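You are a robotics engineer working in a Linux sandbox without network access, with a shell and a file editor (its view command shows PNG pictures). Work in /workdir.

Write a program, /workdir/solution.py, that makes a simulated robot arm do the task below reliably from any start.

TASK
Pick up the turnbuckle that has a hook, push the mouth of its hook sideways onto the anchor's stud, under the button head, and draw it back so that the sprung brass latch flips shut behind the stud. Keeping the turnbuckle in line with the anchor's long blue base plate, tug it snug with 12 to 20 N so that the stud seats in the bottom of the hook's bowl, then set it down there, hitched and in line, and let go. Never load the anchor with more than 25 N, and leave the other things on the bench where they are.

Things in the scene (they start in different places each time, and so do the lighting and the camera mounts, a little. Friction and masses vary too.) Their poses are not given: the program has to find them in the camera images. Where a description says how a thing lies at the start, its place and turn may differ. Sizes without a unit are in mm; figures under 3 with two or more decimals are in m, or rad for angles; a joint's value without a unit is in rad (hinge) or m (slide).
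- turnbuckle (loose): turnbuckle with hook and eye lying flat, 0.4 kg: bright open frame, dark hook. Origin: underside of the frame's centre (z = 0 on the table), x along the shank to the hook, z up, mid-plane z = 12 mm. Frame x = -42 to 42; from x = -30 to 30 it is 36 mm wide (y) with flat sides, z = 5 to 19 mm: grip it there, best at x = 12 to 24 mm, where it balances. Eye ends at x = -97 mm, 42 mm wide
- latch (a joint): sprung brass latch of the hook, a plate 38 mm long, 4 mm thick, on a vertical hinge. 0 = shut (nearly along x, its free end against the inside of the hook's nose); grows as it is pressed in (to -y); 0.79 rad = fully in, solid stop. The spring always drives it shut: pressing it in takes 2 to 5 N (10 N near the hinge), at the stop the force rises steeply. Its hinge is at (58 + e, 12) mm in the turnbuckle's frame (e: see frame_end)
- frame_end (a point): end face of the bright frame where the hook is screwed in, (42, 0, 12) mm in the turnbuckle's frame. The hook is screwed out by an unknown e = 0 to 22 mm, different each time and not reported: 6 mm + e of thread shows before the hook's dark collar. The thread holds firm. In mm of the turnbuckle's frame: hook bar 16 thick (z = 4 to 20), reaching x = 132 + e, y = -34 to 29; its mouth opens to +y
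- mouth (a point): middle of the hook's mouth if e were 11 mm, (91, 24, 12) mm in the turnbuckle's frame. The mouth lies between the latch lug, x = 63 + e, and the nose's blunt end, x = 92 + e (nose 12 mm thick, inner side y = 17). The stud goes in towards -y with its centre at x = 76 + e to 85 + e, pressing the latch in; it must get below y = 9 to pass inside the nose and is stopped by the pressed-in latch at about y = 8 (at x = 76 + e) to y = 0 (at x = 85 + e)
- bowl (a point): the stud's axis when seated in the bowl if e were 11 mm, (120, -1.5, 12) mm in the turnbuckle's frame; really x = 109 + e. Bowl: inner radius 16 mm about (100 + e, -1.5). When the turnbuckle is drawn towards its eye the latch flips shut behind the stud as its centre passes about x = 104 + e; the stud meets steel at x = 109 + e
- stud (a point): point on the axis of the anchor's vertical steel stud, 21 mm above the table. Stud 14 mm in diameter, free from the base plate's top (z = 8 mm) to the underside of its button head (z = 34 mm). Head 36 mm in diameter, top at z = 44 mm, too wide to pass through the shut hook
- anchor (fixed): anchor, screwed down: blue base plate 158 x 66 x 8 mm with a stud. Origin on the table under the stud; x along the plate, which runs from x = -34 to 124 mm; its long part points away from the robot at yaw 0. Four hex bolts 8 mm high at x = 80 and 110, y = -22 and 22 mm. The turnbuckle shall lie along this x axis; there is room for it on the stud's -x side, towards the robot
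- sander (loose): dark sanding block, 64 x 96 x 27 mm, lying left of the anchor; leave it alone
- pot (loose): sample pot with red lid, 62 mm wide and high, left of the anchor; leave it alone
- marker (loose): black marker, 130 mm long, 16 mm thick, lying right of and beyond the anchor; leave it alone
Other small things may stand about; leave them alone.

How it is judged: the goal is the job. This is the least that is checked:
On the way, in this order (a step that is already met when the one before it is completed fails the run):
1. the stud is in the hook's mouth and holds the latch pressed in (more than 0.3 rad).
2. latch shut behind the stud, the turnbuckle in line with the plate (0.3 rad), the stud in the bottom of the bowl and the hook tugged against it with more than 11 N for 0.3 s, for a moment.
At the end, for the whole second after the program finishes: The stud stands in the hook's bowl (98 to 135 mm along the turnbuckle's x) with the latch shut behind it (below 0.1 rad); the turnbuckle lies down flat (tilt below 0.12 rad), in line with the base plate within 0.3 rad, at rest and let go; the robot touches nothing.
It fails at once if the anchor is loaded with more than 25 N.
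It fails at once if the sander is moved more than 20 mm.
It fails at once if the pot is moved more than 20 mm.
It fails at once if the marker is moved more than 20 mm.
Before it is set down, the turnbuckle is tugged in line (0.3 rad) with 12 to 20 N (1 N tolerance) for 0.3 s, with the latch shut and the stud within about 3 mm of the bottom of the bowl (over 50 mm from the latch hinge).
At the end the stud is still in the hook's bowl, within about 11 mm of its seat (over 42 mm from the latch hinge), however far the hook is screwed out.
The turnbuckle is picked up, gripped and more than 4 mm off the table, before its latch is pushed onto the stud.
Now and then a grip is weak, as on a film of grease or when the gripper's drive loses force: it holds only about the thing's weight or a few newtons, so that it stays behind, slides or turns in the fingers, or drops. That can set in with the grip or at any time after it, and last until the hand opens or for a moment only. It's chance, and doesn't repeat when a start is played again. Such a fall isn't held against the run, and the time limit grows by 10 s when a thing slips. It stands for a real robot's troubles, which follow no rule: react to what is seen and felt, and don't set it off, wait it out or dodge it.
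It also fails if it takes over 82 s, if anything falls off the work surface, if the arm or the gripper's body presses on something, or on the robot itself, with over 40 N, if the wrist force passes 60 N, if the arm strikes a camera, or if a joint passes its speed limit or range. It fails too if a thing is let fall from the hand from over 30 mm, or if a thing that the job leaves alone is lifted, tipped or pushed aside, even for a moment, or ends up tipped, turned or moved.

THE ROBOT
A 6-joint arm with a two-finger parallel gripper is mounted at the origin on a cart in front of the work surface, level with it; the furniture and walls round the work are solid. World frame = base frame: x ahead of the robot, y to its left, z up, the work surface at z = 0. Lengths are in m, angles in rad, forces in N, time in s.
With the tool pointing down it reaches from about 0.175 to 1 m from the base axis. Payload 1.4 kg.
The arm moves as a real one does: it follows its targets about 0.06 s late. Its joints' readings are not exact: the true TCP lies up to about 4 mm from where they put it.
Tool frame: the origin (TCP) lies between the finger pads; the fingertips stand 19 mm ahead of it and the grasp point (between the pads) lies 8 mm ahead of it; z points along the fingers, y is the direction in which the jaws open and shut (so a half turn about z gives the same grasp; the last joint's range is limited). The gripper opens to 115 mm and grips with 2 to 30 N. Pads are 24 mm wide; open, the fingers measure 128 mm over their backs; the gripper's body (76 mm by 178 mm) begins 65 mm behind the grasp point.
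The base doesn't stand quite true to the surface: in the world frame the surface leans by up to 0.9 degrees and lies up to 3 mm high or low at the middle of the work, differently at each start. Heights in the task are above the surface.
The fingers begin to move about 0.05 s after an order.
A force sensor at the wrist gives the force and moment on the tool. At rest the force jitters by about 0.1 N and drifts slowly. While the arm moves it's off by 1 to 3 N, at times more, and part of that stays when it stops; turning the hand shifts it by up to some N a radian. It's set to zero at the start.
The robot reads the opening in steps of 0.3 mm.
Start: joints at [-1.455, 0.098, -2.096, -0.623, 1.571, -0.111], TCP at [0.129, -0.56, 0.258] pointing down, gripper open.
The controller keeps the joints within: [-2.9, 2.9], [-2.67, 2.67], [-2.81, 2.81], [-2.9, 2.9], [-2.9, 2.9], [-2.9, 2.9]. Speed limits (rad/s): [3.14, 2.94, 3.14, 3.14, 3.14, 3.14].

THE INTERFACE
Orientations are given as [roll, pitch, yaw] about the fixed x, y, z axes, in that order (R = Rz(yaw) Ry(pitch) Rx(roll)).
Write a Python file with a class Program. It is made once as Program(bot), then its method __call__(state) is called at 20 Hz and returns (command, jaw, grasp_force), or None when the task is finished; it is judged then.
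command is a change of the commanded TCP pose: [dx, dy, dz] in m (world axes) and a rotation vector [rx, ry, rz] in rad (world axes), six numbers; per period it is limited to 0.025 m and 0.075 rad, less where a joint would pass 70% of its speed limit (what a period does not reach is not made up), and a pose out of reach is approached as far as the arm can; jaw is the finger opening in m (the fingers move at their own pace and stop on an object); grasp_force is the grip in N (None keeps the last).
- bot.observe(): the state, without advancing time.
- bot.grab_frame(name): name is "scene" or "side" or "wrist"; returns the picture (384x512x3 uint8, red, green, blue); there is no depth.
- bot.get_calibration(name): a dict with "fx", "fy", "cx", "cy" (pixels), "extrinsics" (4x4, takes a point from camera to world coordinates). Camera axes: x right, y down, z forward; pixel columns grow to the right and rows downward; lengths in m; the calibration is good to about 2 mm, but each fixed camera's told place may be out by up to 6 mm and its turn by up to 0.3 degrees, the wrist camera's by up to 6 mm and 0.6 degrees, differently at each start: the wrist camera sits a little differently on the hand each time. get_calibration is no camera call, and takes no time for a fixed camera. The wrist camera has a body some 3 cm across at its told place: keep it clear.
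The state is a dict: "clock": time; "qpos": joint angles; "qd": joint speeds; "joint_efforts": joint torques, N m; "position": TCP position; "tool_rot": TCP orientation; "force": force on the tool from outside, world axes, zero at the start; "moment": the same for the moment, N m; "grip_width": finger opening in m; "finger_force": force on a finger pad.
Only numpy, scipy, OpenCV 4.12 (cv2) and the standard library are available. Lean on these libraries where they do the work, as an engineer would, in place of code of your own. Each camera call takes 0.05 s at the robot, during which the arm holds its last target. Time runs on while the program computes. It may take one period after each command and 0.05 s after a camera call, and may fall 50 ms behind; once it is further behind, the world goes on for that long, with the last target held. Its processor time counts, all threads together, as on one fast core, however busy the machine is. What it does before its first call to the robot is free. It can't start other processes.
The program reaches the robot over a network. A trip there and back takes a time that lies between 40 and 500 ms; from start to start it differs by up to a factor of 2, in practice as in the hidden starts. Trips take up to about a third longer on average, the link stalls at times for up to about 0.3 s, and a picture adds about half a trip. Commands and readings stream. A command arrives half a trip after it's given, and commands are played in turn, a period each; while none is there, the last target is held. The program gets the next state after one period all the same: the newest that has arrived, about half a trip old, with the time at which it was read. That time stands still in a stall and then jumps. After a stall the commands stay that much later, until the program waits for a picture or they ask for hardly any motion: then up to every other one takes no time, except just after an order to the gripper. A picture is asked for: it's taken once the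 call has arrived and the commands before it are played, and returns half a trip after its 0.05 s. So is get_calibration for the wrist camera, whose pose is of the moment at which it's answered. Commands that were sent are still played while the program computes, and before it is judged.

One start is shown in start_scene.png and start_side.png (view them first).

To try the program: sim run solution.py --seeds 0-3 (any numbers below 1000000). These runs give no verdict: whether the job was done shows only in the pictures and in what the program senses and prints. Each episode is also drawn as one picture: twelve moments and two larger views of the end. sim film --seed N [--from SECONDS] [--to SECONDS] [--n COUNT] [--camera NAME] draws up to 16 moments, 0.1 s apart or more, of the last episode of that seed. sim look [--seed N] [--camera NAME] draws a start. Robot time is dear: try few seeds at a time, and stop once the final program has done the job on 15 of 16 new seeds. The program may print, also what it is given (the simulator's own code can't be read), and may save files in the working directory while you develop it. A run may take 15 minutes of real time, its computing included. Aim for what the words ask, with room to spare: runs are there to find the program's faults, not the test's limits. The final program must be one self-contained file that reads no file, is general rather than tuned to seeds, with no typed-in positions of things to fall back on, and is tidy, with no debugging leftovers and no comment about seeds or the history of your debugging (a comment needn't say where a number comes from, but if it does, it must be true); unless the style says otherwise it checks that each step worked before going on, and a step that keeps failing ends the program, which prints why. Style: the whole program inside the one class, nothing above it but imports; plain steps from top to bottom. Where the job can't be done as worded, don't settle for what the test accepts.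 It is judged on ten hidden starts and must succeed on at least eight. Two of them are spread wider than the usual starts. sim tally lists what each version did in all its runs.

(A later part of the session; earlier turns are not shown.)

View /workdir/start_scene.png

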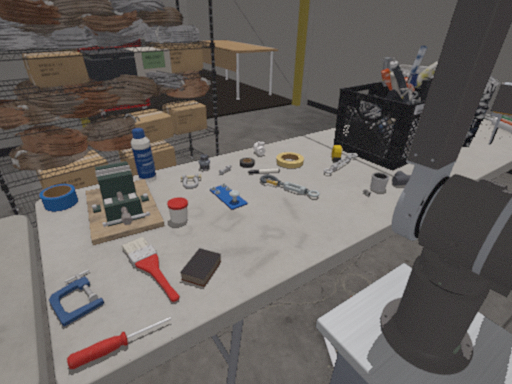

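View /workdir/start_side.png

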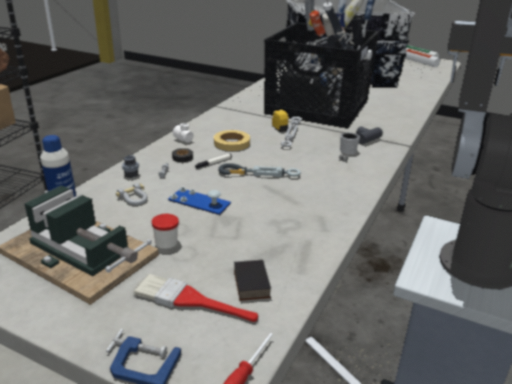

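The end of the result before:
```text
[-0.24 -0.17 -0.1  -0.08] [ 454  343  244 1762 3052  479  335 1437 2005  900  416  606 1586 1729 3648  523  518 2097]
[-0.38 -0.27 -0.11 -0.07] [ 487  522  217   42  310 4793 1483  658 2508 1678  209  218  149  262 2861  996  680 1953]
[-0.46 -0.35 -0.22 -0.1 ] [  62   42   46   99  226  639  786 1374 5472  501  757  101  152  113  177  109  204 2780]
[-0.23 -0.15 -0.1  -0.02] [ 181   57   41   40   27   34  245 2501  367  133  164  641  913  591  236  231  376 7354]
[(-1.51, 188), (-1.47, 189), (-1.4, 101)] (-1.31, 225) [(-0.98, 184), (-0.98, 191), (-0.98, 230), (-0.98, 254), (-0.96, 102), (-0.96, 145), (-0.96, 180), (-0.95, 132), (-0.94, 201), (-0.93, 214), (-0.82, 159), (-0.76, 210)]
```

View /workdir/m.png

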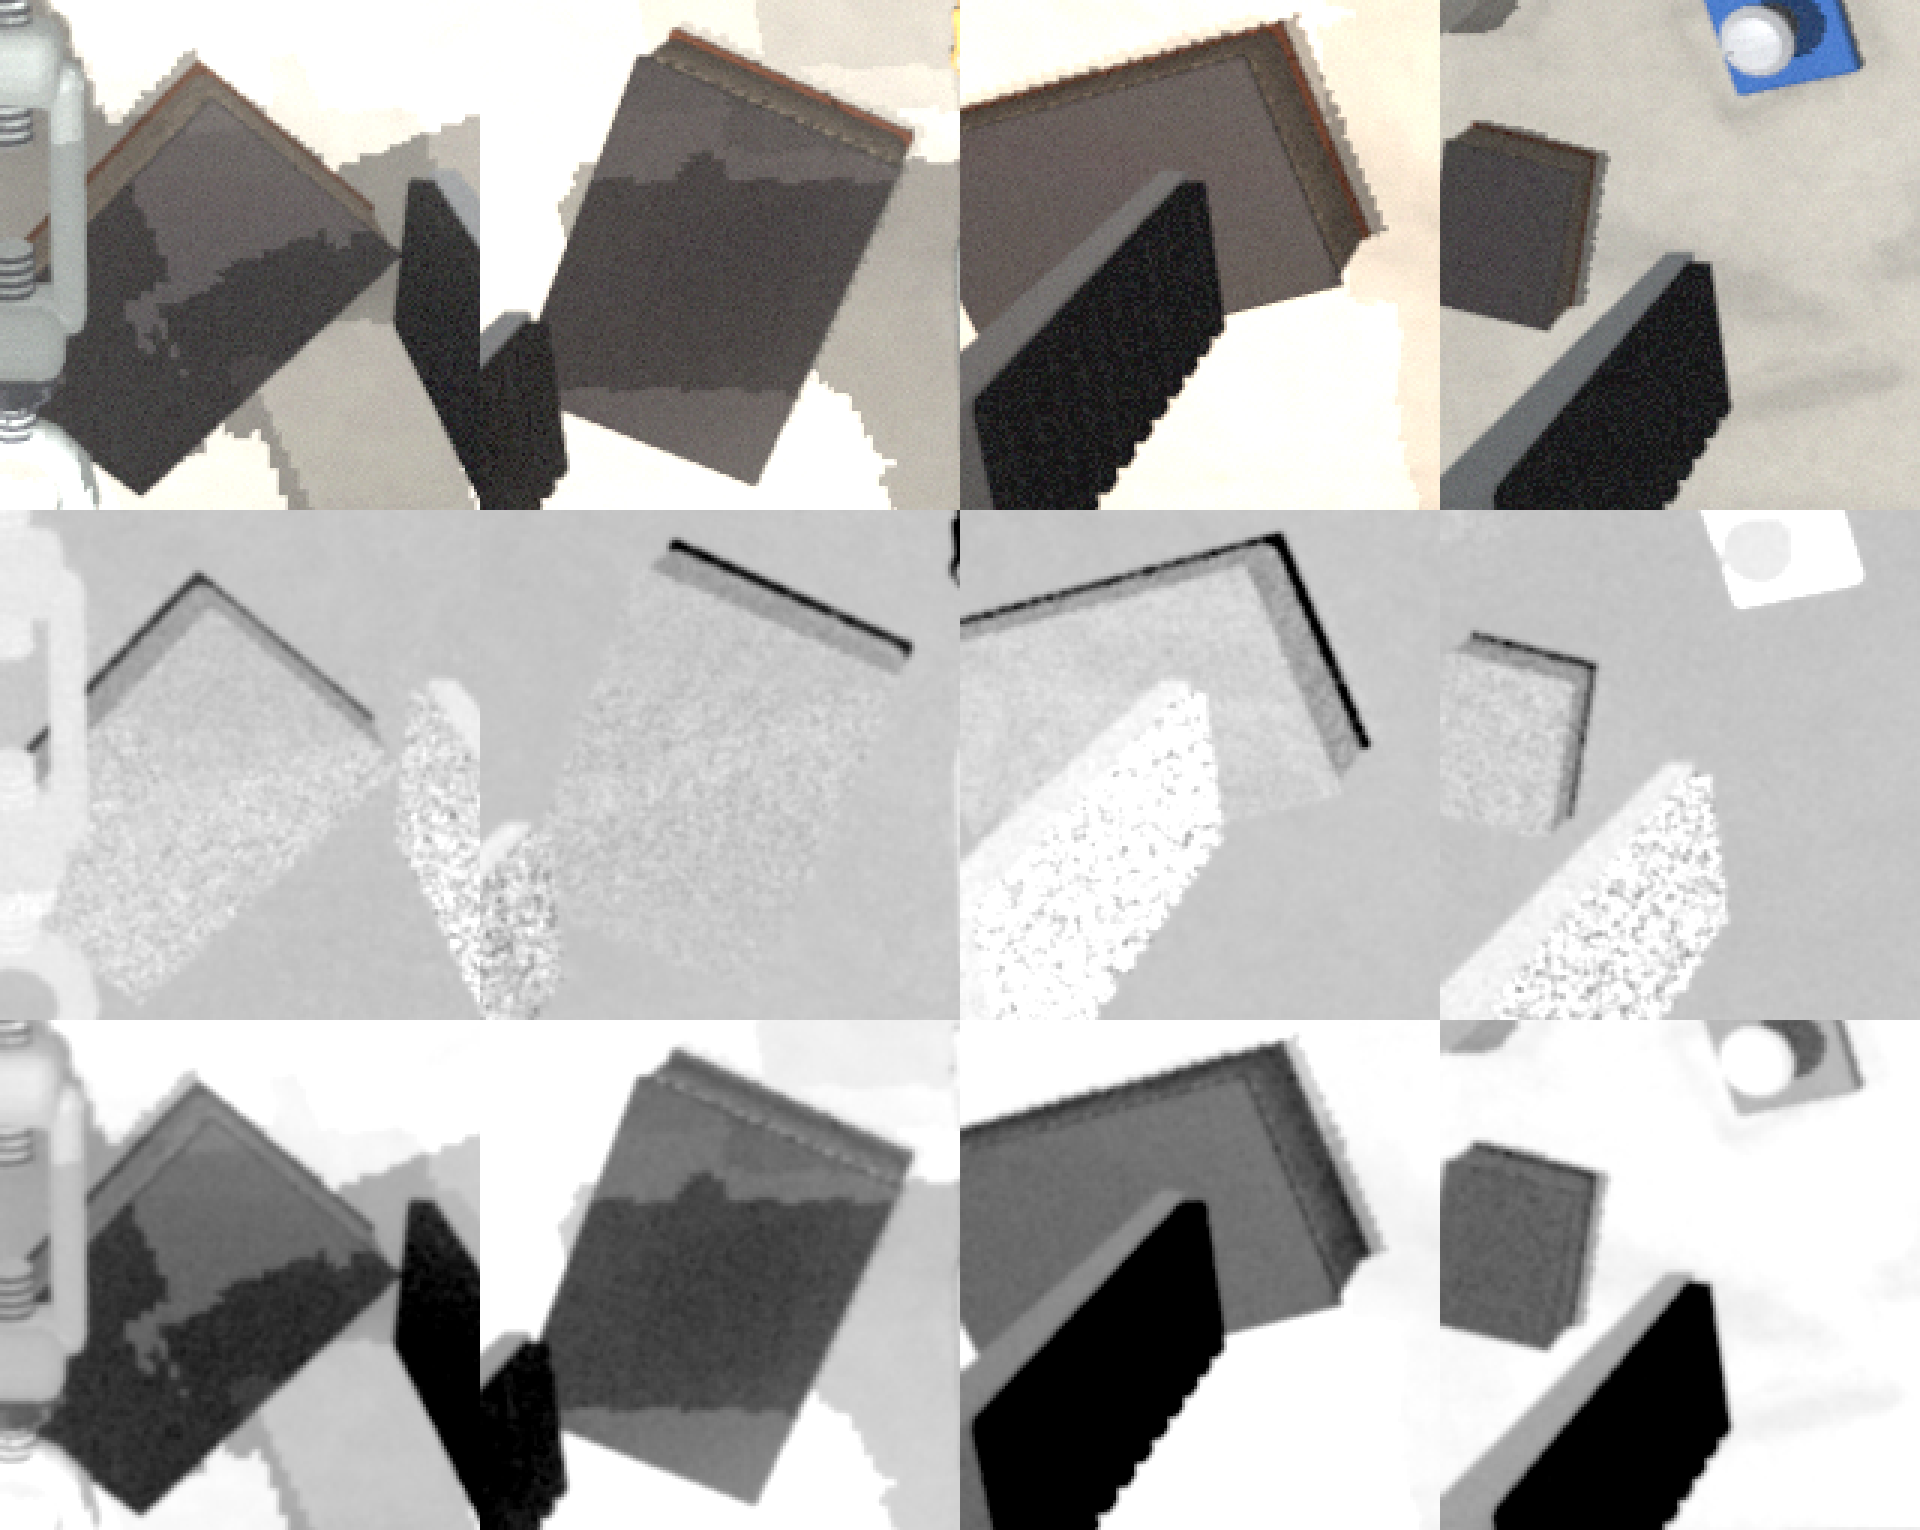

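```bash
cd /workdir; python3 - <<'E'
s=open('solution.py').read()
def rep(a,b,n=1):
    global s
    assert s.count(a)>=1,a
    s=s.replace(a,b)
a=s.index("    def find_obstacle(");b=s.index("    def find_hook(self):")
s=s[:a]+'''    def find_obstacle(self, shape, height, layer, turns):
        """Matches a rounded box's section at a height; returns its pose in the anchor's frame, or None."""
        step, reach, size = 0.002, 130, 36
        frame = self.pose((-0.12, 0, 0))
        image = self.from_above(layer, self.anchor @ frame @ self.pose((0, 0, height)), step, reach)
        grid = step * np.dstack(np.meshgrid(*[np.arange(-size, size + 1)] * 2))
        matches = []
        for turn in turns:
            distance = self.distance(shape, grid @ self.pose(yaw=turn)[:2, :2])
            inside, rim = distance <= 0, (distance > 0.004) & (distance < 0.012)
            weights = (inside / inside.sum() - rim / rim.sum()).astype(np.float32)
            _, score, _, corner = cv2.minMaxLoc(cv2.matchTemplate(image, weights, cv2.TM_CCORR))
            matches.append((score, corner, turn))
        score, corner, yaw = max(matches)
        self.say(f"DBG obstacle {score:.2f} {((np.array(corner) + size - reach) * step - (0.12, 0))*1e3} {yaw:.2f}")
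        return frame @ self.pose((*(np.array(corner) + size - reach) * step, 0), yaw) if score > 0.45 else None

    def find_obstacles(self):
        """The shapes of the sander and the pot, if seen, with their poses in the anchor's frame."""
        sander = self.find_obstacle(self.SANDER, 0.014, self.DARK, np.radians(np.arange(0, 180, 3)))
        if sander is not None:
            sander = np.linalg.inv(self.anchor) @ self.fit(self.anchor @ sander, self.sander_outline, 0.0, self.seen,
                                                           0.006, (0.004, 0.004, 0, 0.05, 0))[0]
            self.say(f"DBG sander {sander[:2,3]*1e3} {self.yaw(sander):.2f}")
        pot = self.find_obstacle(self.POT, 0.058, self.RED, [0.0])
        return [(shape, pose) for shape, pose in ((self.SANDER, sander), (self.POT, pot)) if pose is not None]

'''+s[b:]
a=s.index("        found = (self.find_obstacle(self.SANDER");b=s.index("    def inspect(self):")
s=s[:a]+"        self.obstacles = self.find_obstacles()\n\n"+s[b:]
rep('''            for shape, place, yaw in self.obstacles:
                room = np.minimum(room, (self.distance(shape, centres - place, yaw) - discs[:, 2]).min(axis=1))
''','''            for shape, pose in self.obstacles:
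                gaps = self.distance(shape, (centres - pose[:2, 3]) @ pose[:2, :2]) - discs[:, 2]
                room = np.minimum(room, gaps.min(axis=1))
''')
rep('''    def distance(self, shape, points, yaw):
        """Signed distance of points from a rounded box at the origin, turned by yaw."""
        beyond = np.abs(points @ self.pose(yaw=yaw)[:2, :2]) - shape[:2] + shape[2]''','''    @staticmethod
    def distance(shape, points):
        """Signed distance of points in the plane from a rounded box at the origin."""
        beyond = np.abs(points) - shape[:2] + shape[2]''')
rep('''half width, corner radius, height.
    SANDER = (0.048, 0.032, 0.002, 0.027)
    POT = (0.032, 0.032, 0.032, 0.062)''','''half width, corner radius.
    SANDER = (0.048, 0.032, 0.0)
    POT = (0.032, 0.032, 0.032)''')
rep("ramp(shade, -0.55, -0.9) * (np.abs(tint) < 0.22)","ramp(shade, -0.62, -0.9) * (1 - blue) * (redness < 0.6)")
rep('''        body = [np.c_[16''','''        sander = []
        body = [np.c_[16''')
rep('''            body += [line((-30''','''            sander += [edge(line((-44, 32 * side), (44, 32 * side), 20), 13.5, 13.5, 0, (0, side), self.DARK),
                       edge(line((48 * side, -28), (48 * side, 28), 14), 13.5, 13.5, 0, (side, 0), self.DARK)]
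            body += [line((-30''')
rep("self.hook_outline, self.anchor_outline = np.vstack(hook), np.vstack(anchor)","self.hook_outline, self.anchor_outline, self.sander_outline = map(np.vstack, (hook, anchor, sander))")
open('solution.py','w').write(s)
E
cat > t8.py <<'E'
from off import *
for r,i in ((5,0),(5,6),(5,-1),(7,0),(7,-1),(1,0),(1,-1),(3,0),(6,-1),(8,-1),(4,-1)):
    F,L=pickle.load(open('data/r%03d.pkl'%r,'rb'));P=load(F[i]);P.anchor=F[-1]['anchor'];print('--',r,i);t=time.process_time()
    P.obstacles=P.find_obstacles();P.screw=F[3]['screw'];t1=time.process_time()
    if (r,i) in ((5,0),(7,-1)): print(P.plan_swing(),t1-t,time.process_time()-t1)
for r in range(9):
    F,L=pickle.load(open('data/r%03d.pkl'%r,'rb'));out=[]
    for f in F[:4]:
        c=cv2.blur(np.log(f['im'].astype(np.float32)+1),(5,5))[:235,130:400];t=c[...,2]-c[...,0];v=c[...,1];m=np.median(np.log(f['im'][:240,:,1]+1.))
        v=np.where(abs(t-np.median(t))<.04,v-m,0).astype(np.float32);out.append(round(float(cv2.dilate(v,np.ones((9,9))).min()),2))
    print(r,'darkest shadow',out)
E
python3 t8.py
```

```text
-- 5 0
  3.7 s  DBG obstacle 0.79 [-134.  -54.] 2.51
  3.7 s  DBG sander [-137.76  -48.9 ] 2.48
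  3.7 s  DBG obstacle 0.23 [30. 94.] 0.00
  3.7 s  DBG plan (0.109, -0.0015) -0.195 room 10.0
  3.7 s  DBG plan (0.1055, -0.0015) -0.195 room 10.0
  3.7 s  DBG plan (0.1, -0.0015) -0.195 room 10.0
  3.7 s  DBG plan (0.085, 0.007) -0.260 room 10.0
  3.7 s  DBG plan (0.08, 0.014) -0.315 room 10.0
  3.7 s  DBG plan (0.08, 0.038) -0.515 room 10.0
  3.7 s  DBG plan (0.08, 0.055) -0.700 room 6.7
  3.7 s  an obstacle is in the way: the turnbuckle will lie -0.19 rad off the line
True 0.09401620799999999 0.04566027799999994
-- 5 6
 20.5 s  DBG obstacle 0.59 [-158.  -24.] 0.37
 20.5 s  DBG sander [-159.97  -24.3 ] 0.34
 20.5 s  DBG obstacle 0.00 [-308. -188.] 0.00
-- 5 -1
 51.1 s  DBG obstacle 0.73 [-152.  -48.] 2.67
 51.1 s  DBG sander [-146.94  -43.91] 2.47
 51.1 s  DBG obstacle 0.63 [ 20. 120.] 0.00
-- 7 0
  3.7 s  DBG obstacle 0.59 [-272. -188.] 1.68
  3.7 s  DBG sander [-277.57 -193.38] 1.68
  3.7 s  DBG obstacle 0.03 [50. 92.] 0.00
-- 7 -1
 43.0 s  DBG obstacle 0.89 [-102.   80.] 2.67
 43.0 s  DBG sander [-103.08   79.32] 2.68
 43.0 s  DBG obstacle 0.23 [ 46. 110.] 0.00
 43.0 s  DBG plan (0.109, -0.0015) 0.030 room 10.0
 43.0 s  DBG plan (0.1055, -0.0015) 0.045 room 10.0
 43.0 s  DBG plan (0.1, -0.0015) 0.070 room 9.9
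 43.0 s  DBG plan (0.085, 0.007) 0.070 room 10.0
 43.0 s  DBG plan (0.08, 0.014) 0.070 room 10.0
 43.0 s  DBG plan (0.08, 0.038) 0.070 room 10.0
 43.0 s  DBG plan (0.08, 0.055) 0.070 room 10.0
 43.0 s  an obstacle is in the way: the turnbuckle will lie 0.03 rad off the line
True 0.08726428300000011 0.045138917000000056
-- 1 0
  3.5 s  DBG obstacle 0.57 [-112.  140.] 1.62
  3.5 s  DBG sander [-116.27  142.9 ] 1.65
  3.5 s  DBG obstacle 0.50 [  6. 102.] 0.00
-- 1 -1
 55.9 s  DBG obstacle 0.50 [-112.  138.] 1.47
 55.9 s  DBG sander [-110.99  137.41] 1.50
 55.9 s  DBG obstacle 0.96 [  6. 108.] 0.00
-- 3 0
  3.7 s  DBG obstacle 0.42 [ -42. -186.] 0.79
  3.7 s  DBG obstacle 0.16 [-44. 126.] 0.00
-- 6 -1
 33.5 s  DBG obstacle 0.16 [-22.   2.] 3.04
 33.5 s  DBG obstacle 0.00 [-308. -188.] 0.00
-- 8 -1
 46.1 s  DBG obstacle 0.26 [-20.   0.] 0.05
 46.1 s  DBG obstacle 0.00 [-308. -188.] 0.00
-- 4 -1
 45.5 s  DBG obstacle 0.16 [-18.  -6.] 0.37
 45.5 s  DBG obstacle 0.00 [-308. -188.] 0.00
0 darkest shadow [-0.55, -0.55, -0.54, -0.62]
1 darkest shadow [-0.41, -0.61, -0.61, -0.61]
2 darkest shadow [-0.42, -0.48, -0.53, -0.54]
3 darkest shadow [-0.73, -0.7, -0.84, -0.63]
4 darkest shadow [-0.54, -0.47, -0.47, -0.47]
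5 darkest shadow [-0.65, -0.57, -0.54, -0.41]
6 darkest shadow [-0.45, -0.5, -0.51, -0.42]
7 darkest shadow [-0.45, -0.68, -0.64, -0.26]
8 darkest shadow [-0.55, -0.53, -0.04, -0.04]
```

```bash
cd /workdir; python3 - <<'E'
s=open('solution.py').read()
def rep(a,b,n=1):
    global s
    assert s.count(a)>=1,a
    s=s.replace(a,b)
a=s.index("    def find_obstacles(");b=s.index("    def find_hook(self):")
s=s[:a]+'''    def find_obstacles(self):
        """The shapes of the sander and the pot, if seen, with their poses in the anchor's frame."""
        obstacles = []
        pot = self.find_obstacle(self.POT, 0.058, self.RED, [0.0])
        if pot is not None:
            obstacles.append((self.POT, pot))
        sander = self.find_obstacle(self.SANDER, 0.014, self.DARK, np.radians(np.arange(0, 180, 3)))
        if sander is not None:
            sander, _, share = self.fit(self.anchor @ sander, self.sander_outline, 0.0, self.seen, 0.008,
                                        (0.005, 0.005, 0, 0.1, 0))
            self.say(f"DBG sander {(np.linalg.inv(self.anchor) @ sander)[:2,3]*1e3} share {share:.2f}")
            if share > 0.6:
                obstacles.append((self.SANDER, np.linalg.inv(self.anchor) @ sander))
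        return obstacles

'''+s[b:]
rep("(44, 32 * side), 20)","(44, 32 * side), 11)");rep("(48 * side, 28), 14)","(48 * side, 28), 7)")
rep("ramp(shade, -0.62, -0.9) * (1 - blue) * (redness < 0.6)","(ramp(shade, -0.62, -0.9) + ramp(shade, -1.1, -1.6) / 2) * (1 - blue) * (redness < 0.6)")
rep("(x, y, 0.32)","(x, y, 0.35)")
open('solution.py','w').write(s)
E
python3 t8.py | grep -v "plan\|darkest"; cat solution.py tail.py touch2.py > dev.py; sim run dev.py --seeds 125 | grep -v "DBG mount\|DBG low"; cat solution.py tail.py > dev.py; sim run dev.py --seeds 13 | grep -v "DBG mount\|DBG low"
```

```text
-- 5 0
  3.7 s  DBG obstacle 0.23 [30. 94.] 0.00
  3.7 s  DBG obstacle 0.79 [-134.  -54.] 2.51
  3.7 s  DBG sander [-136.86  -49.63] share 0.87
  3.7 s  an obstacle is in the way: the turnbuckle will lie -0.19 rad off the line
True 0.08970758400000012 0.045300538
-- 5 6
 20.5 s  DBG obstacle 0.00 [-308. -188.] 0.00
 20.5 s  DBG obstacle 0.60 [-158.  -24.] 0.37
 20.5 s  DBG sander [-159.18  -20.97] share 0.17
-- 5 -1
 51.1 s  DBG obstacle 0.63 [ 20. 120.] 0.00
 51.1 s  DBG obstacle 0.89 [-154.  -48.] 2.67
 51.1 s  DBG sander [-146.79  -43.63] share 0.71
-- 7 0
  3.7 s  DBG obstacle 0.03 [50. 92.] 0.00
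  3.7 s  DBG obstacle 0.59 [-272. -188.] 1.68
  3.7 s  DBG sander [-277.76 -189.58] share 0.30
-- 7 -1
 43.0 s  DBG obstacle 0.23 [ 46. 110.] 0.00
 43.0 s  DBG obstacle 0.99 [-102.   80.] 2.67
 43.0 s  DBG sander [-103.18   79.37] share 0.83
 43.0 s  an obstacle is in the way: the turnbuckle will lie 0.03 rad off the line
True 0.08842793400000004 0.04574533799999991
-- 1 0
  3.5 s  DBG obstacle 0.50 [  6. 102.] 0.00
  3.5 s  DBG obstacle 0.59 [-112.  140.] 1.62
  3.5 s  DBG sander [-117.18  142.09] share 0.20
-- 1 -1
 55.9 s  DBG obstacle 0.96 [  6. 108.] 0.00
 55.9 s  DBG obstacle 0.52 [-112.  138.] 1.47
 55.9 s  DBG sander [-111.59  137.73] share 0.10
-- 3 0
  3.7 s  DBG obstacle 0.16 [-44. 126.] 0.00
  3.7 s  DBG obstacle 0.46 [ -42. -186.] 0.79
  3.7 s  DBG sander [ -46.78 -185.71] share 0.25
-- 6 -1
 33.5 s  DBG obstacle 0.00 [-308. -188.] 0.00
 33.5 s  DBG obstacle 0.16 [-22.   2.] 3.04
-- 8 -1
 46.1 s  DBG obstacle 0.00 [-308. -188.] 0.00
 46.1 s  DBG obstacle 0.26 [-20.   0.] 0.05
-- 4 -1
 45.5 s  DBG obstacle 0.00 [-308. -188.] 0.00
 45.5 s  DBG obstacle 0.16 [-18.  -6.] 0.37
seed 125: ran (11.27 s, 0.79 s of it while the program computed)
  peaks (forces smoothed over 0.04 s; joint_speed as a share of its limit): {'wrist_N': 0.59, 'joint_speed': 0.3}
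  printed:
      6.8 s  DBG anchor share 0.99 [583.7254 212.4821   0.4302] -0.188 stud [159.1717 318.0955  24.0413]
      6.8 s  DBG obstacle 0.94 [  4. 114.] 0.00
      6.8 s  DBG obstacle 0.99 [-128.   36.] 2.51
      6.8 s  DBG sander [-127.6891   35.9651] share 1.00
      9.7 s  DBG hook [ 550.9668 -142.8476   -1.2141] 0.371 e 6.3 score 0.73 anchor [583.7254 212.4821   0.4302] -0.188
      9.7 s  DBG plan (0.109, -0.0015) 0.275 room -15.1
      9.7 s  giving up: no room to lay the turnbuckle in line without touching the sander or pot
    data/r009.pkl
seed 125 drawn, picture: /workdir/pics/film_15_125.png
1 run
seed 13: ran (39.09 s, 1.09 s of it while the program computed)
  peaks (forces smoothed over 0.04 s; joint_speed as a share of its limit): {'wrist_N': 16.14, 'joint_speed': 0.25}
  printed:
      6.6 s  DBG anchor share 0.96 [537.5069 191.679   -0.27  ] -0.141 stud [-56.5064 437.3919  21.3903]
      6.6 s  DBG obstacle 0.84 [ 22. 128.] 0.00
      6.6 s  DBG obstacle 1.06 [-150.  -42.] 2.46
      6.6 s  DBG sander [-147.5843  -42.4216] share 1.00
      9.8 s  DBG hook [ 372.5683 -217.1722   -0.0903] -0.494 e 6.7 score 0.73 anchor [537.5069 191.679   -0.27  ] -0.141
      9.8 s  DBG plan (0.109, -0.0015) -0.190 room 10.0
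      9.8 s  DBG plan (0.1055, -0.0015) -0.190 room 10.0
      9.8 s  DBG plan (0.1, -0.0015) -0.215 room 10.0
      9.8 s  DBG plan (0.085, 0.007) -0.305 room 10.0
      9.8 s  DBG plan (0.08, 0.014) -0.350 room 10.0
      9.8 s  DBG plan (0.08, 0.038) -0.495 room 10.0
      9.8 s  DBG plan (0.08, 0.055) -0.700 room 8.1
      9.8 s  an obstacle is in the way: the turnbuckle will lie -0.19 rad off the line
     14.4 s  DBG gripped 35.7 1.00 [-9.2442 -0.1055 22.5083] yaw 0.002 z 2.4
     15.7 s  DBG grip share 1.00 shift [-0.0044 -0.0148 -0.0607] stud [-48.2174 437.2158 -41.1845]
     19.7 s  DBG grip share 1.00 shift [-0.0412  0.0228 -0.1669] stud [ 79.8324  55.2903 -38.4171]
     19.7 s  DBG anchor share 0.92 [534.5129 192.7075   3.1511] -0.143 stud [ 77.0726  53.7434 -34.9941]
     21.3 s  DBG grip share 1.00 shift [-0.0242  0.0025 -0.0965] stud [79.9113 55.0713  6.4971]
     22.8 s  DBG grip share 0.99 shift [-0.0663  0.0135 -0.2094] stud [79.9654 38.0322 10.5226]
     22.8 s  DBG anchor share 0.91 [534.3193 193.0615   3.0953] -0.143 stud [79.5989 38.2012 10.4672]
     25.5 s  DBG grip share 0.98 shift [-0.1594 -0.0654 -0.3563] stud [85.11    7.0646 10.6289]
     28.8 s  DBG grip share 0.98 shift [ 0.0012 -0.0159  0.0953] stud [105.2447  -1.5688  10.9154]
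     28.9 s  DBG latch -0.007
     32.4 s  DBG grip share 1.00 shift [-0.0225  0.0054 -0.4269] stud [109.0558  -1.771    9.463 ]
     32.4 s  tugged with 15.2 N
     32.4 s  DBG hitch [109.0558  -1.771 ] askew -0.191 latch -0.000
     37.5 s  DBG anchor share 1.00 [534.586  192.4686   1.3536] -0.141 stud [106.6684  -1.3772  18.5302]
     37.5 s  DBG hook [434.1671 228.4699   3.8233] -0.331 e 4.1 score 0.65 anchor [534.586  192.4686   1.3536] -0.141
     37.5 s  DBG hitch [106.6684  -1.3772] askew -0.190 latch -0.003
     37.5 s  done: hitched, tugged and set down
    data/r010.pkl
seed 13 drawn, picture: /workdir/pics/film_16_13.png
1 run
```

```bash
cd /workdir; python3 show.py 10; python3 - <<'E'
import cv2,pickle,numpy as np
F,L=pickle.load(open('data/r009.pkl','rb'));cv2.imwrite('m2.png',cv2.resize(F[1]['im'][...,::-1],None,fx=1.5,fy=1.5))
E
```

View /workdir/m.png

View /workdir/m2.png

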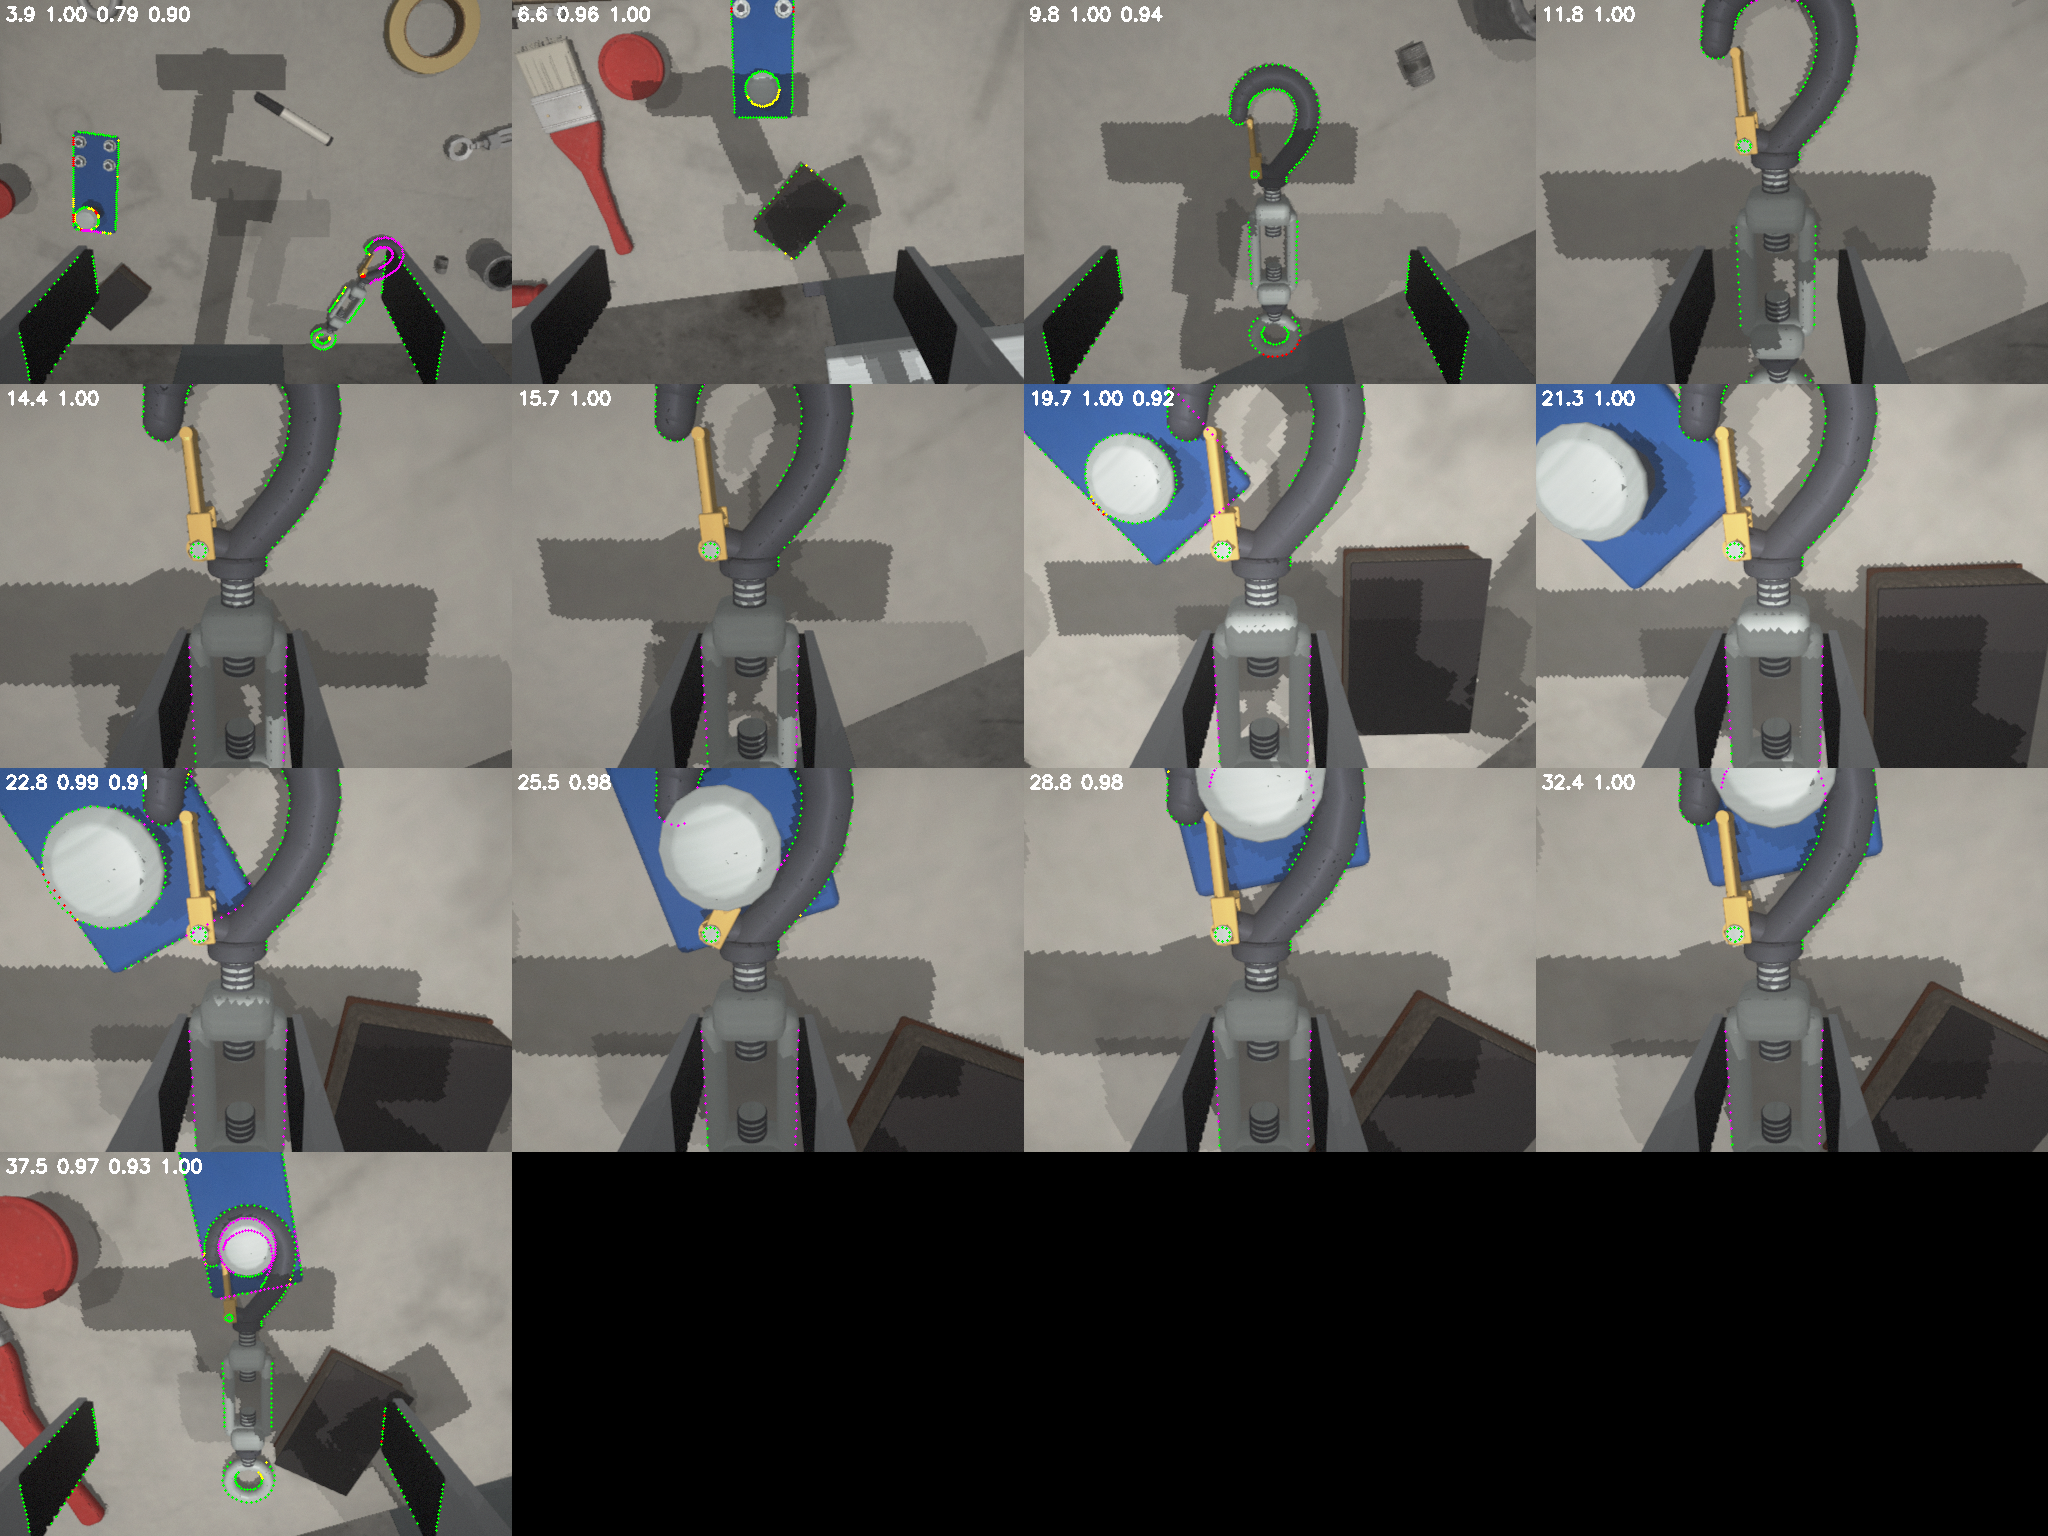

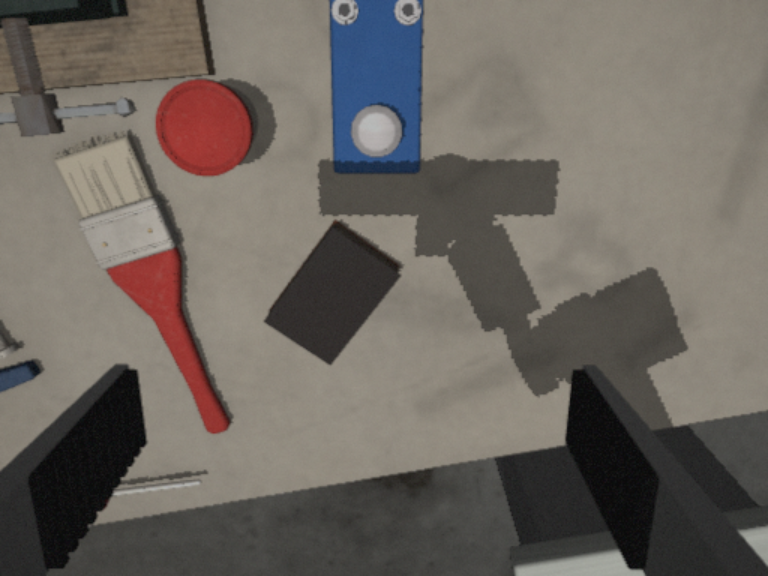

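```bash
cd /workdir; cat > t10.py <<'E'
from off import *
import io,contextlib
R=pickle.load(open('data/sanders.pkl','rb'));F,L=pickle.load(open('data/r010.pkl','rb'));P=load(F[1])
for k,B in R.items():
    d=B[1]-B[0] if np.linalg.norm(B[1]-B[0])>80 else B[2]-B[1]
    P.obstacles=[(P.SANDER,P.pose((*B.mean(0)/1e3,0),np.arctan2(d[1],d[0])))];P.screw=.011;out=[]
    for nar,ms in ((.05,.275),(.042,.285),(.02,.29)):
        P.swing=None;P.NARROW=nar;P.MOST_SWING=ms;b=io.StringIO()
        with contextlib.redirect_stdout(b): ok=P.plan_swing()
        l=[x for x in b.getvalue().split('\n') if 'plan' in x];out.append((ok,l[0].split(')')[1],l[-1].split('plan')[1] if not ok else ''))
    if not out[0][0] or abs(float(out[0][1].split()[0]))>.01: print(k,out)
E
python3 t10.py
```

```text
103 [(True, ' 0.170 room 10.0', ''), (True, ' 0.170 room 10.0', ''), (True, ' 0.170 room 10.0', '')]
108 [(True, ' 0.175 room 10.0', ''), (True, ' 0.135 room 10.0', ''), (True, ' 0.135 room 10.0', '')]
119 [(True, ' 0.095 room 10.0', ''), (True, ' 0.060 room 10.0', ''), (True, ' 0.000 room 10.0', '')]
125 [(False, ' 0.275 room -10.0', ' (0.109, -0.0015) 0.275 room -10.0'), (False, ' 0.285 room -6.1', ' (0.109, -0.0015) 0.285 room -6.1'), (True, ' 0.290 room 0.8', '')]
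148 [(False, ' -0.275 room -16.0', ' (0.109, -0.0015) -0.275 room -16.0'), (False, ' -0.285 room -14.3', ' (0.109, -0.0015) -0.285 room -14.3'), (False, ' -0.290 room -13.5', ' (0.109, -0.0015) -0.290 room -13.5')]
149 [(True, ' 0.055 room 10.0', ''), (True, ' 0.010 room 10.0', ''), (True, ' 0.000 room 10.0', '')]
150 [(True, ' 0.240 room 10.0', ''), (True, ' 0.205 room 10.0', ''), (True, ' 0.140 room 10.0', '')]
173 [(True, ' 0.235 room 10.0', ''), (True, ' 0.195 room 10.0', ''), (True, ' 0.105 room 10.0', '')]
187 [(True, ' 0.200 room 10.0', ''), (True, ' 0.200 room 10.0', ''), (True, ' 0.200 room 10.0', '')]
192 [(False, ' 0.275 room -12.1', ' (0.109, -0.0015) 0.275 room -12.1'), (False, ' 0.285 room -10.4', ' (0.109, -0.0015) 0.285 room -10.4'), (False, ' 0.290 room -10.0', ' (0.109, -0.0015) 0.290 room -10.0')]
200 [(True, ' 0.275 room 1.8', ''), (True, ' 0.285 room 3.2', ''), (True, ' 0.290 room 4.0', '')]
219 [(True, ' 0.075 room 10.0', ''), (True, ' 0.035 room 10.0', ''), (True, ' 0.000 room 10.0', '')]
238 [(True, ' 0.025 room 10.0', ''), (True, ' 0.000 room 10.0', ''), (True, ' 0.000 room 10.0', '')]
258 [(True, ' 0.040 room 10.0', ''), (True, ' 0.040 room 10.0', ''), (True, ' 0.040 room 10.0', '')]
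```

```bash
cd /workdir; sed -i 's/ROOM, MOST_SWING = 0.01,/ROOM, MOST_SWING = 0.008,/' solution.py; cat > fault.py <<'E'
Base3=Program
class Program(Base3):
    FAULTS=XXX
    def __call__(s,st):
        if not hasattr(s,'todo'): s.todo=list(s.FAULTS); s.act=None; s.t0=None
        if s.act and s.act[3]: st=dict(st,finger_force=30.0 if st['finger_force']>0.5 else 0.0)
        r=super().__call__(st)
        if r is None: return r
        n=s.log[-1][2]
        if not s.act and s.todo and n.startswith(s.todo[0][0]):
            s.t0=s.t0 or st['clock']
            if st['clock']-s.t0>=s.todo[0][1]: s.act=s.todo.pop(0); s.t0=None; s.since=st['clock']; s.say('INJECT %s in %s'%(s.act,n))
        if s.act:
            if s.jaw>0 or st['clock']-s.since>s.act[4]: s.act=None
            elif s.act[2]==0: r=(r[0],0.042,r[2])
            else: r=(r[0],r[1],s.act[2])
        return r
E
f(){ sed "s/XXX/$2/" fault.py | cat solution.py tail.py - > dev$1.py; sim run dev$1.py --seeds $1 | grep -v "DBG mount\|DBG low\|DBG plan\|DBG obst" > out$1.txt; }
cat solution.py tail.py touch2.py > dev.py; sim run dev.py --seeds 103 | grep -v "DBG mount\|DBG low"
f 101 "[('bring_to_stud',2.6,0,False,0.4),('tug',1.2,4,True,99)]"; f 110 "[('press_latch',1.0,2.5,True,99),('draw_back',0.3,2.5,False,99)]"; cat out101.txt out110.txt
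```

```text
seed 103: ran (53.42 s, 1.76 s of it while the program computed)
  peaks (forces smoothed over 0.04 s; joint_speed as a share of its limit): {'wrist_N': 16.27, 'joint_speed': 0.26}
  printed:
     11.6 s  DBG anchor share 0.94 [599.6589 182.1096  -3.6295] -0.199 stud [286.2641 526.7378  19.952 ]
     11.6 s  DBG obstacle 0.68 [-6. 88.] 0.00
     11.6 s  DBG obstacle 0.75 [-172.   52.] 2.57
     11.6 s  DBG sander [-170.81     52.8778] share 1.00
     15.4 s  DBG hook [ 377.1315 -373.6049   -4.2532] 0.120 e 4.1 score 0.65 anchor [599.6589 182.1096  -3.6295] -0.199
     15.4 s  DBG plan (0.109, -0.0015) 0.185 room 7.9
     15.4 s  DBG plan (0.1055, -0.0015) 0.185 room 8.0
     15.4 s  DBG plan (0.1, -0.0015) 0.185 room 8.0
     15.4 s  DBG plan (0.085, 0.007) 0.185 room 8.0
     15.4 s  DBG plan (0.08, 0.014) 0.185 room 8.0
     15.4 s  DBG plan (0.08, 0.038) 0.185 room 8.0
     15.4 s  DBG plan (0.08, 0.055) 0.185 room 8.0
     15.4 s  an obstacle is in the way: the turnbuckle will lie 0.19 rad off the line
     20.1 s  DBG gripped 35.7 0.99 [-10.0251  -0.045   23.2071] yaw 0.000 z -1.9
     21.5 s  DBG grip share 0.97 shift [ 0.0815 -0.0125  0.0968] stud [287.1462 524.9822 -40.6444]
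     26.0 s  DBG grip share 1.00 shift [-0.1369 -0.0142 -0.1509] stud [ 80.0922  55.9569 -39.1659]
     26.0 s  DBG anchor share 0.92 [599.0275 182.2836  -1.3273] -0.196 stud [ 79.4586  56.1205 -36.8635]
     27.6 s  DBG grip share 0.95 shift [-0.1361 -0.0492 -0.3122] stud [79.7759 55.7602  5.8346]
     28.9 s  DBG grip share 1.00 shift [-0.1739 -0.0009 -0.2772] stud [80.0248 38.5434  9.6586]
     28.9 s  DBG anchor share 0.94 [598.8566 182.1837  -0.8496] -0.197 stud [79.8549 38.4415 10.1362]
     31.8 s  DBG grip share 1.00 shift [-0.1483 -0.134  -0.32  ] stud [85.1422  7.684   9.9176]
     34.6 s  DBG grip share 0.98 shift [-0.1949  0.023  -0.1027] stud [105.2926  -0.94    10.1776]
     34.7 s  DBG latch -0.027
     37.9 s  CLEARANCE -6.2
     41.3 s  CLEARANCE 5.1
     45.8 s  DBG grip share 0.98 shift [-0.11    0.0685 -0.4761] stud [109.0009  -1.0113   7.9715]
     45.8 s  tugged with 14.6 N
     45.8 s  DBG hitch [109.0009  -1.0113] askew 0.184 latch -0.018
     51.8 s  DBG anchor share 1.00 [598.714  181.9435  -2.0942] -0.198 stud [107.1648  -0.973   18.8605]
     51.8 s  DBG hook [491.5664 184.0977   0.0453] -0.011 e 0.4 score 0.61 anchor [598.714  181.9435  -2.0942] -0.198
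     51.8 s  DBG hitch [107.1648  -0.973 ] askew 0.187 latch -0.021
     51.8 s  done: hitched, tugged and set down
    data/r011.pkl
seed 103 drawn, picture: /workdir/pics/film_17_103.png
1 run
seed 101: ran (72.47 s, 2.1 s of it while the program computed)
  peaks (forces smoothed over 0.04 s; joint_speed as a share of its limit): {'wrist_N': 16.49, 'joint_speed': 0.25}
  printed:
      6.4 s  DBG anchor share 0.98 [586.472   97.5564  -1.9312] 0.066 stud [ 87.2454 148.99    22.4055]
      6.4 s  DBG sander [-98.639  172.9402] share 1.00
      8.5 s  DBG hook [481.9434 -37.6398  -1.6301] -0.124 e 10.2 score 0.79 anchor [586.472   97.5564  -1.9312] 0.066
     13.2 s  DBG gripped 35.7 1.00 [-7.5038  0.0274 23.4105] yaw -0.003 z 0.5
     14.6 s  DBG grip share 1.00 shift [ 0.0209 -0.0244  0.0509] stud [ 87.4085 147.2737 -41.0655]
     15.6 s  INJECT ('bring_to_stud', 2.6, 0, False, 0.4) in bring_to_stud/move
     16.1 s  step failed: the fingers have lost their hold
     22.4 s  DBG hook [511.2695  -8.6235  -1.6299] 0.022 e 10.5 score 0.77 anchor [586.472   97.5564  -1.9312] 0.066
     26.8 s  DBG gripped 35.7 1.00 [-7.2041 -0.0143 23.1893] yaw -0.006 z 0.8
     28.1 s  step failed: the fingers have lost their hold
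     31.0 s  DBG hook [506.8814 -14.2369  -1.9616] 0.041 e 10.7 score 0.77 anchor [586.472   97.5564  -1.9312] 0.066
     35.5 s  DBG gripped 35.7 1.00 [-7.1008 -0.0076 23.1154] yaw -0.003 z 0.7
     36.9 s  DBG grip share 1.00 shift [ 0.0066 -0.0091 -0.1221] stud [ 84.2449 108.5155 -41.199 ]
     38.1 s  DBG grip share 1.00 shift [ 0.0374 -0.0195 -0.1123] stud [ 79.9486  55.6004 -39.1994]
     38.1 s  DBG anchor share 0.92 [585.3323  98.1202  -1.9837] 0.065 stud [ 78.8489  56.2388 -39.2514]
     39.9 s  DBG grip share 1.00 shift [ 0.0199 -0.0093 -0.123 ] stud [79.9141 55.7471  5.5859]
     41.1 s  DBG grip share 1.00 shift [ 0.0212 -0.0094 -0.1176] stud [80.0071 38.5888  9.657 ]
     41.1 s  DBG anchor share 0.93 [585.3925  98.1239  -0.9275] 0.064 stud [80.068  38.5881 10.7131]
     44.1 s  DBG grip share 1.00 shift [ 0.0143 -0.121  -0.2815] stud [85.0701  7.7164  9.8016]
     46.8 s  DBG grip share 0.98 shift [ 0.0485  0.0226 -0.0241] stud [105.3817  -0.8902  10.2171]
     46.9 s  DBG latch -0.008
     48.1 s  INJECT ('tug', 1.2, 4, True, 99) in tug
     49.8 s  step failed: the fingers slide along the frame instead of tugging
     54.1 s  DBG anchor share 1.00 [585.9903  97.6752  -1.0137] 0.064 stud [107.4831  -0.3504  20.354 ]
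     54.1 s  DBG hook [478.7125  91.025   -0.3677] 0.065 e 7.6 score 0.69 anchor [585.9903  97.6752  -1.0137] 0.064
     58.7 s  DBG gripped 35.7 0.98 [-8.2528  0.311  19.2969] yaw -0.006 z 3.2
     59.6 s  DBG grip share 0.95 shift [0.1092 0.1022 0.2917] stud [106.4149  -0.277   10.7595]
     61.7 s  DBG grip share 1.00 shift [0.0559 0.0858 0.0392] stud [105.5282  -0.7951  10.7697]
     61.9 s  DBG latch -0.006
     65.5 s  DBG grip share 0.98 shift [ 0.0924  0.4247 -1.4297] stud [108.9056  -1.1308   8.7108]
     65.5 s  tugged with 14.9 N
     65.5 s  DBG hitch [108.9056  -1.1308] askew 0.000 latch -0.003
     70.8 s  DBG anchor share 1.00 [585.8875  97.6125  -0.9444] 0.064 stud [106.7006  -1.8752  20.9092]
     70.8 s  DBG hook [479.2702  92.9998  -0.8536] 0.061 e 7.8 score 0.69 anchor [585.8875  97.6125  -0.9444] 0.064
     70.8 s  DBG hitch [106.7006  -1.8752] askew -0.003 latch -0.011
     70.8 s  done: hitched, tugged and set down
    data/r012.pkl
seed 101 drawn, picture: /workdir/pics/film_18_101.png
1 run
seed 110: ran (72.41 s, 1.57 s of it while the program computed)
  peaks (forces smoothed over 0.04 s; joint_speed as a share of its limit): {'wrist_N': 16.94, 'joint_speed': 0.25}
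  printed:
      6.2 s  DBG anchor share 0.99 [581.8737 -10.4026   0.518 ] 0.006 stud [ 81.685  110.3778  24.7639]
      8.2 s  DBG hook [ 522.3348 -134.645     0.1049] 0.207 e 16.5 score 0.74 anchor [581.8737 -10.4026   0.518 ] 0.006
     12.5 s  DBG gripped 35.7 1.00 [-4.6317  0.2647 22.4614] yaw -0.001 z 3.2
     13.8 s  DBG grip share 1.00 shift [ 0.0436  0.0062 -0.0367] stud [ 84.8826 109.2794 -41.4234]
     15.3 s  DBG grip share 1.00 shift [0.0143 0.0227 0.023 ] stud [ 80.3783  54.7234 -38.2812]
     15.3 s  DBG anchor share 0.95 [579.1949  -9.7616   0.996 ] 0.008 stud [ 77.704   55.3834 -37.8041]
     17.0 s  DBG grip share 1.00 shift [-0.0048  0.0286 -0.0093] stud [79.9779 55.157   6.4877]
     18.2 s  DBG grip share 1.00 shift [0.0126 0.0057 0.016 ] stud [79.9022 37.9527 10.4453]
     18.2 s  DBG anchor share 0.93 [578.8415 -10.1374   2.0246] 0.009 stud [79.5462 37.5792 11.4738]
     19.4 s  INJECT ('press_latch', 1.0, 2.5, True, 99) in press_latch/move
     20.3 s  step failed: the fingers have lost their hold
     23.7 s  DBG anchor share 0.99 [580.4573 -10.5033   2.5447] 0.008 stud [77.3416 22.3985 21.1149]
     23.7 s  DBG hook [501.0599 -23.9003   2.4298] -0.115 e 13.2 score 0.58 anchor [580.4573 -10.5033   2.5447] 0.008
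     28.3 s  DBG gripped 35.7 0.95 [-6.0114  0.8865 17.3509] yaw -0.007 z 7.9
     29.1 s  DBG grip share 0.95 shift [-0.003   0.0356  0.0671] stud [77.5597 22.7482 10.8479]
     33.2 s  DBG grip share 1.00 shift [-0.0127  0.0971  0.1823] stud [ 78.4355  77.6296 -44.0877]
     34.1 s  DBG grip share 1.00 shift [-0.0958  0.0897 -0.0714] stud [ 80.2124  54.6207 -37.6731]
     34.1 s  DBG anchor share 0.92 [579.1557  -9.8072   1.027 ] 0.009 stud [ 78.9176  55.3271 -39.1918]
     35.9 s  DBG grip share 1.00 shift [-0.084   0.0763  0.0644] stud [79.9059 55.3738  6.2615]
     37.1 s  DBG grip share 1.00 shift [-0.0866  0.0534  0.0111] stud [79.9241 37.9399 10.5177]
     37.1 s  DBG anchor share 0.93 [578.755  -10.1411   2.0634] 0.010 stud [79.5208 37.6099 11.5544]
     40.0 s  DBG grip share 1.00 shift [-0.0956 -0.1193 -0.0237] stud [85.1121  7.1058 10.5513]
     40.1 s  INJECT ('draw_back', 0.3, 2.5, False, 99) in draw_back/move
     40.2 s  step failed: the fingers have lost their hold
     43.7 s  DBG anchor share 1.00 [580.1645 -10.3676   2.0626] 0.007 stud [83.1069 26.2285 20.9162]
     43.7 s  DBG hook [493.2394 -16.5898   2.1464] -0.234 e 13.2 score 0.62 anchor [580.1645 -10.3676   2.0626] 0.007
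     48.2 s  DBG gripped 35.7 0.98 [-5.954   0.7722 17.2579] yaw -0.006 z 7.5
     48.9 s  DBG grip share 0.98 shift [0.1008 0.0015 0.1469] stud [83.1979 26.418  10.7082]
     52.9 s  DBG grip share 0.98 shift [0.0484 0.04   0.2615] stud [ 84.1837  81.4071 -44.1996]
     54.0 s  DBG grip share 1.00 shift [0.0357 0.0457 0.2372] stud [ 80.0125  55.3976 -38.3682]
     54.0 s  DBG anchor share 0.93 [579.1093  -9.6471   1.1232] 0.009 stud [ 78.9617  56.125  -39.3072]
     55.8 s  DBG grip share 1.00 shift [0.0296 0.048  0.2203] stud [79.9749 55.1165  6.4473]
     57.0 s  DBG grip share 1.00 shift [0.0298 0.032  0.2357] stud [79.9261 37.9468 10.45  ]
     57.0 s  DBG anchor share 0.93 [578.7453 -10.1758   2.0791] 0.009 stud [79.558  37.4215 11.4061]
     59.9 s  DBG grip share 1.00 shift [ 0.0098 -0.1492  0.2044] stud [85.1671  7.114  10.5549]
     62.6 s  DBG grip share 0.98 shift [0.0363 0.0402 0.2342] stud [105.4372  -1.565   11.3386]
     62.8 s  DBG latch -0.006
     66.1 s  DBG grip share 0.97 shift [ 0.0367  0.1051 -1.0994] stud [108.4226  -1.2332   9.748 ]
     66.1 s  tugged with 15.0 N
     66.1 s  DBG hitch [108.4226  -1.2332] askew -0.001 latch 0.000
     70.8 s  DBG anchor share 1.00 [580.2013 -10.3781   2.6377] 0.007 stud [107.6575  -2.049   21.926 ]
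     70.8 s  DBG hook [472.5426  -8.3946   1.7117] 0.001 e 13.8 score 0.68 anchor [580.2013 -10.3781   2.6377] 0.007
     70.8 s  DBG hitch [107.6575  -2.049 ] askew -0.006 latch -0.011
     70.8 s  done: hitched, tugged and set down
    data/r013.pkl
seed 110 drawn, picture: /workdir/pics/film_19_110.png
1 run
```

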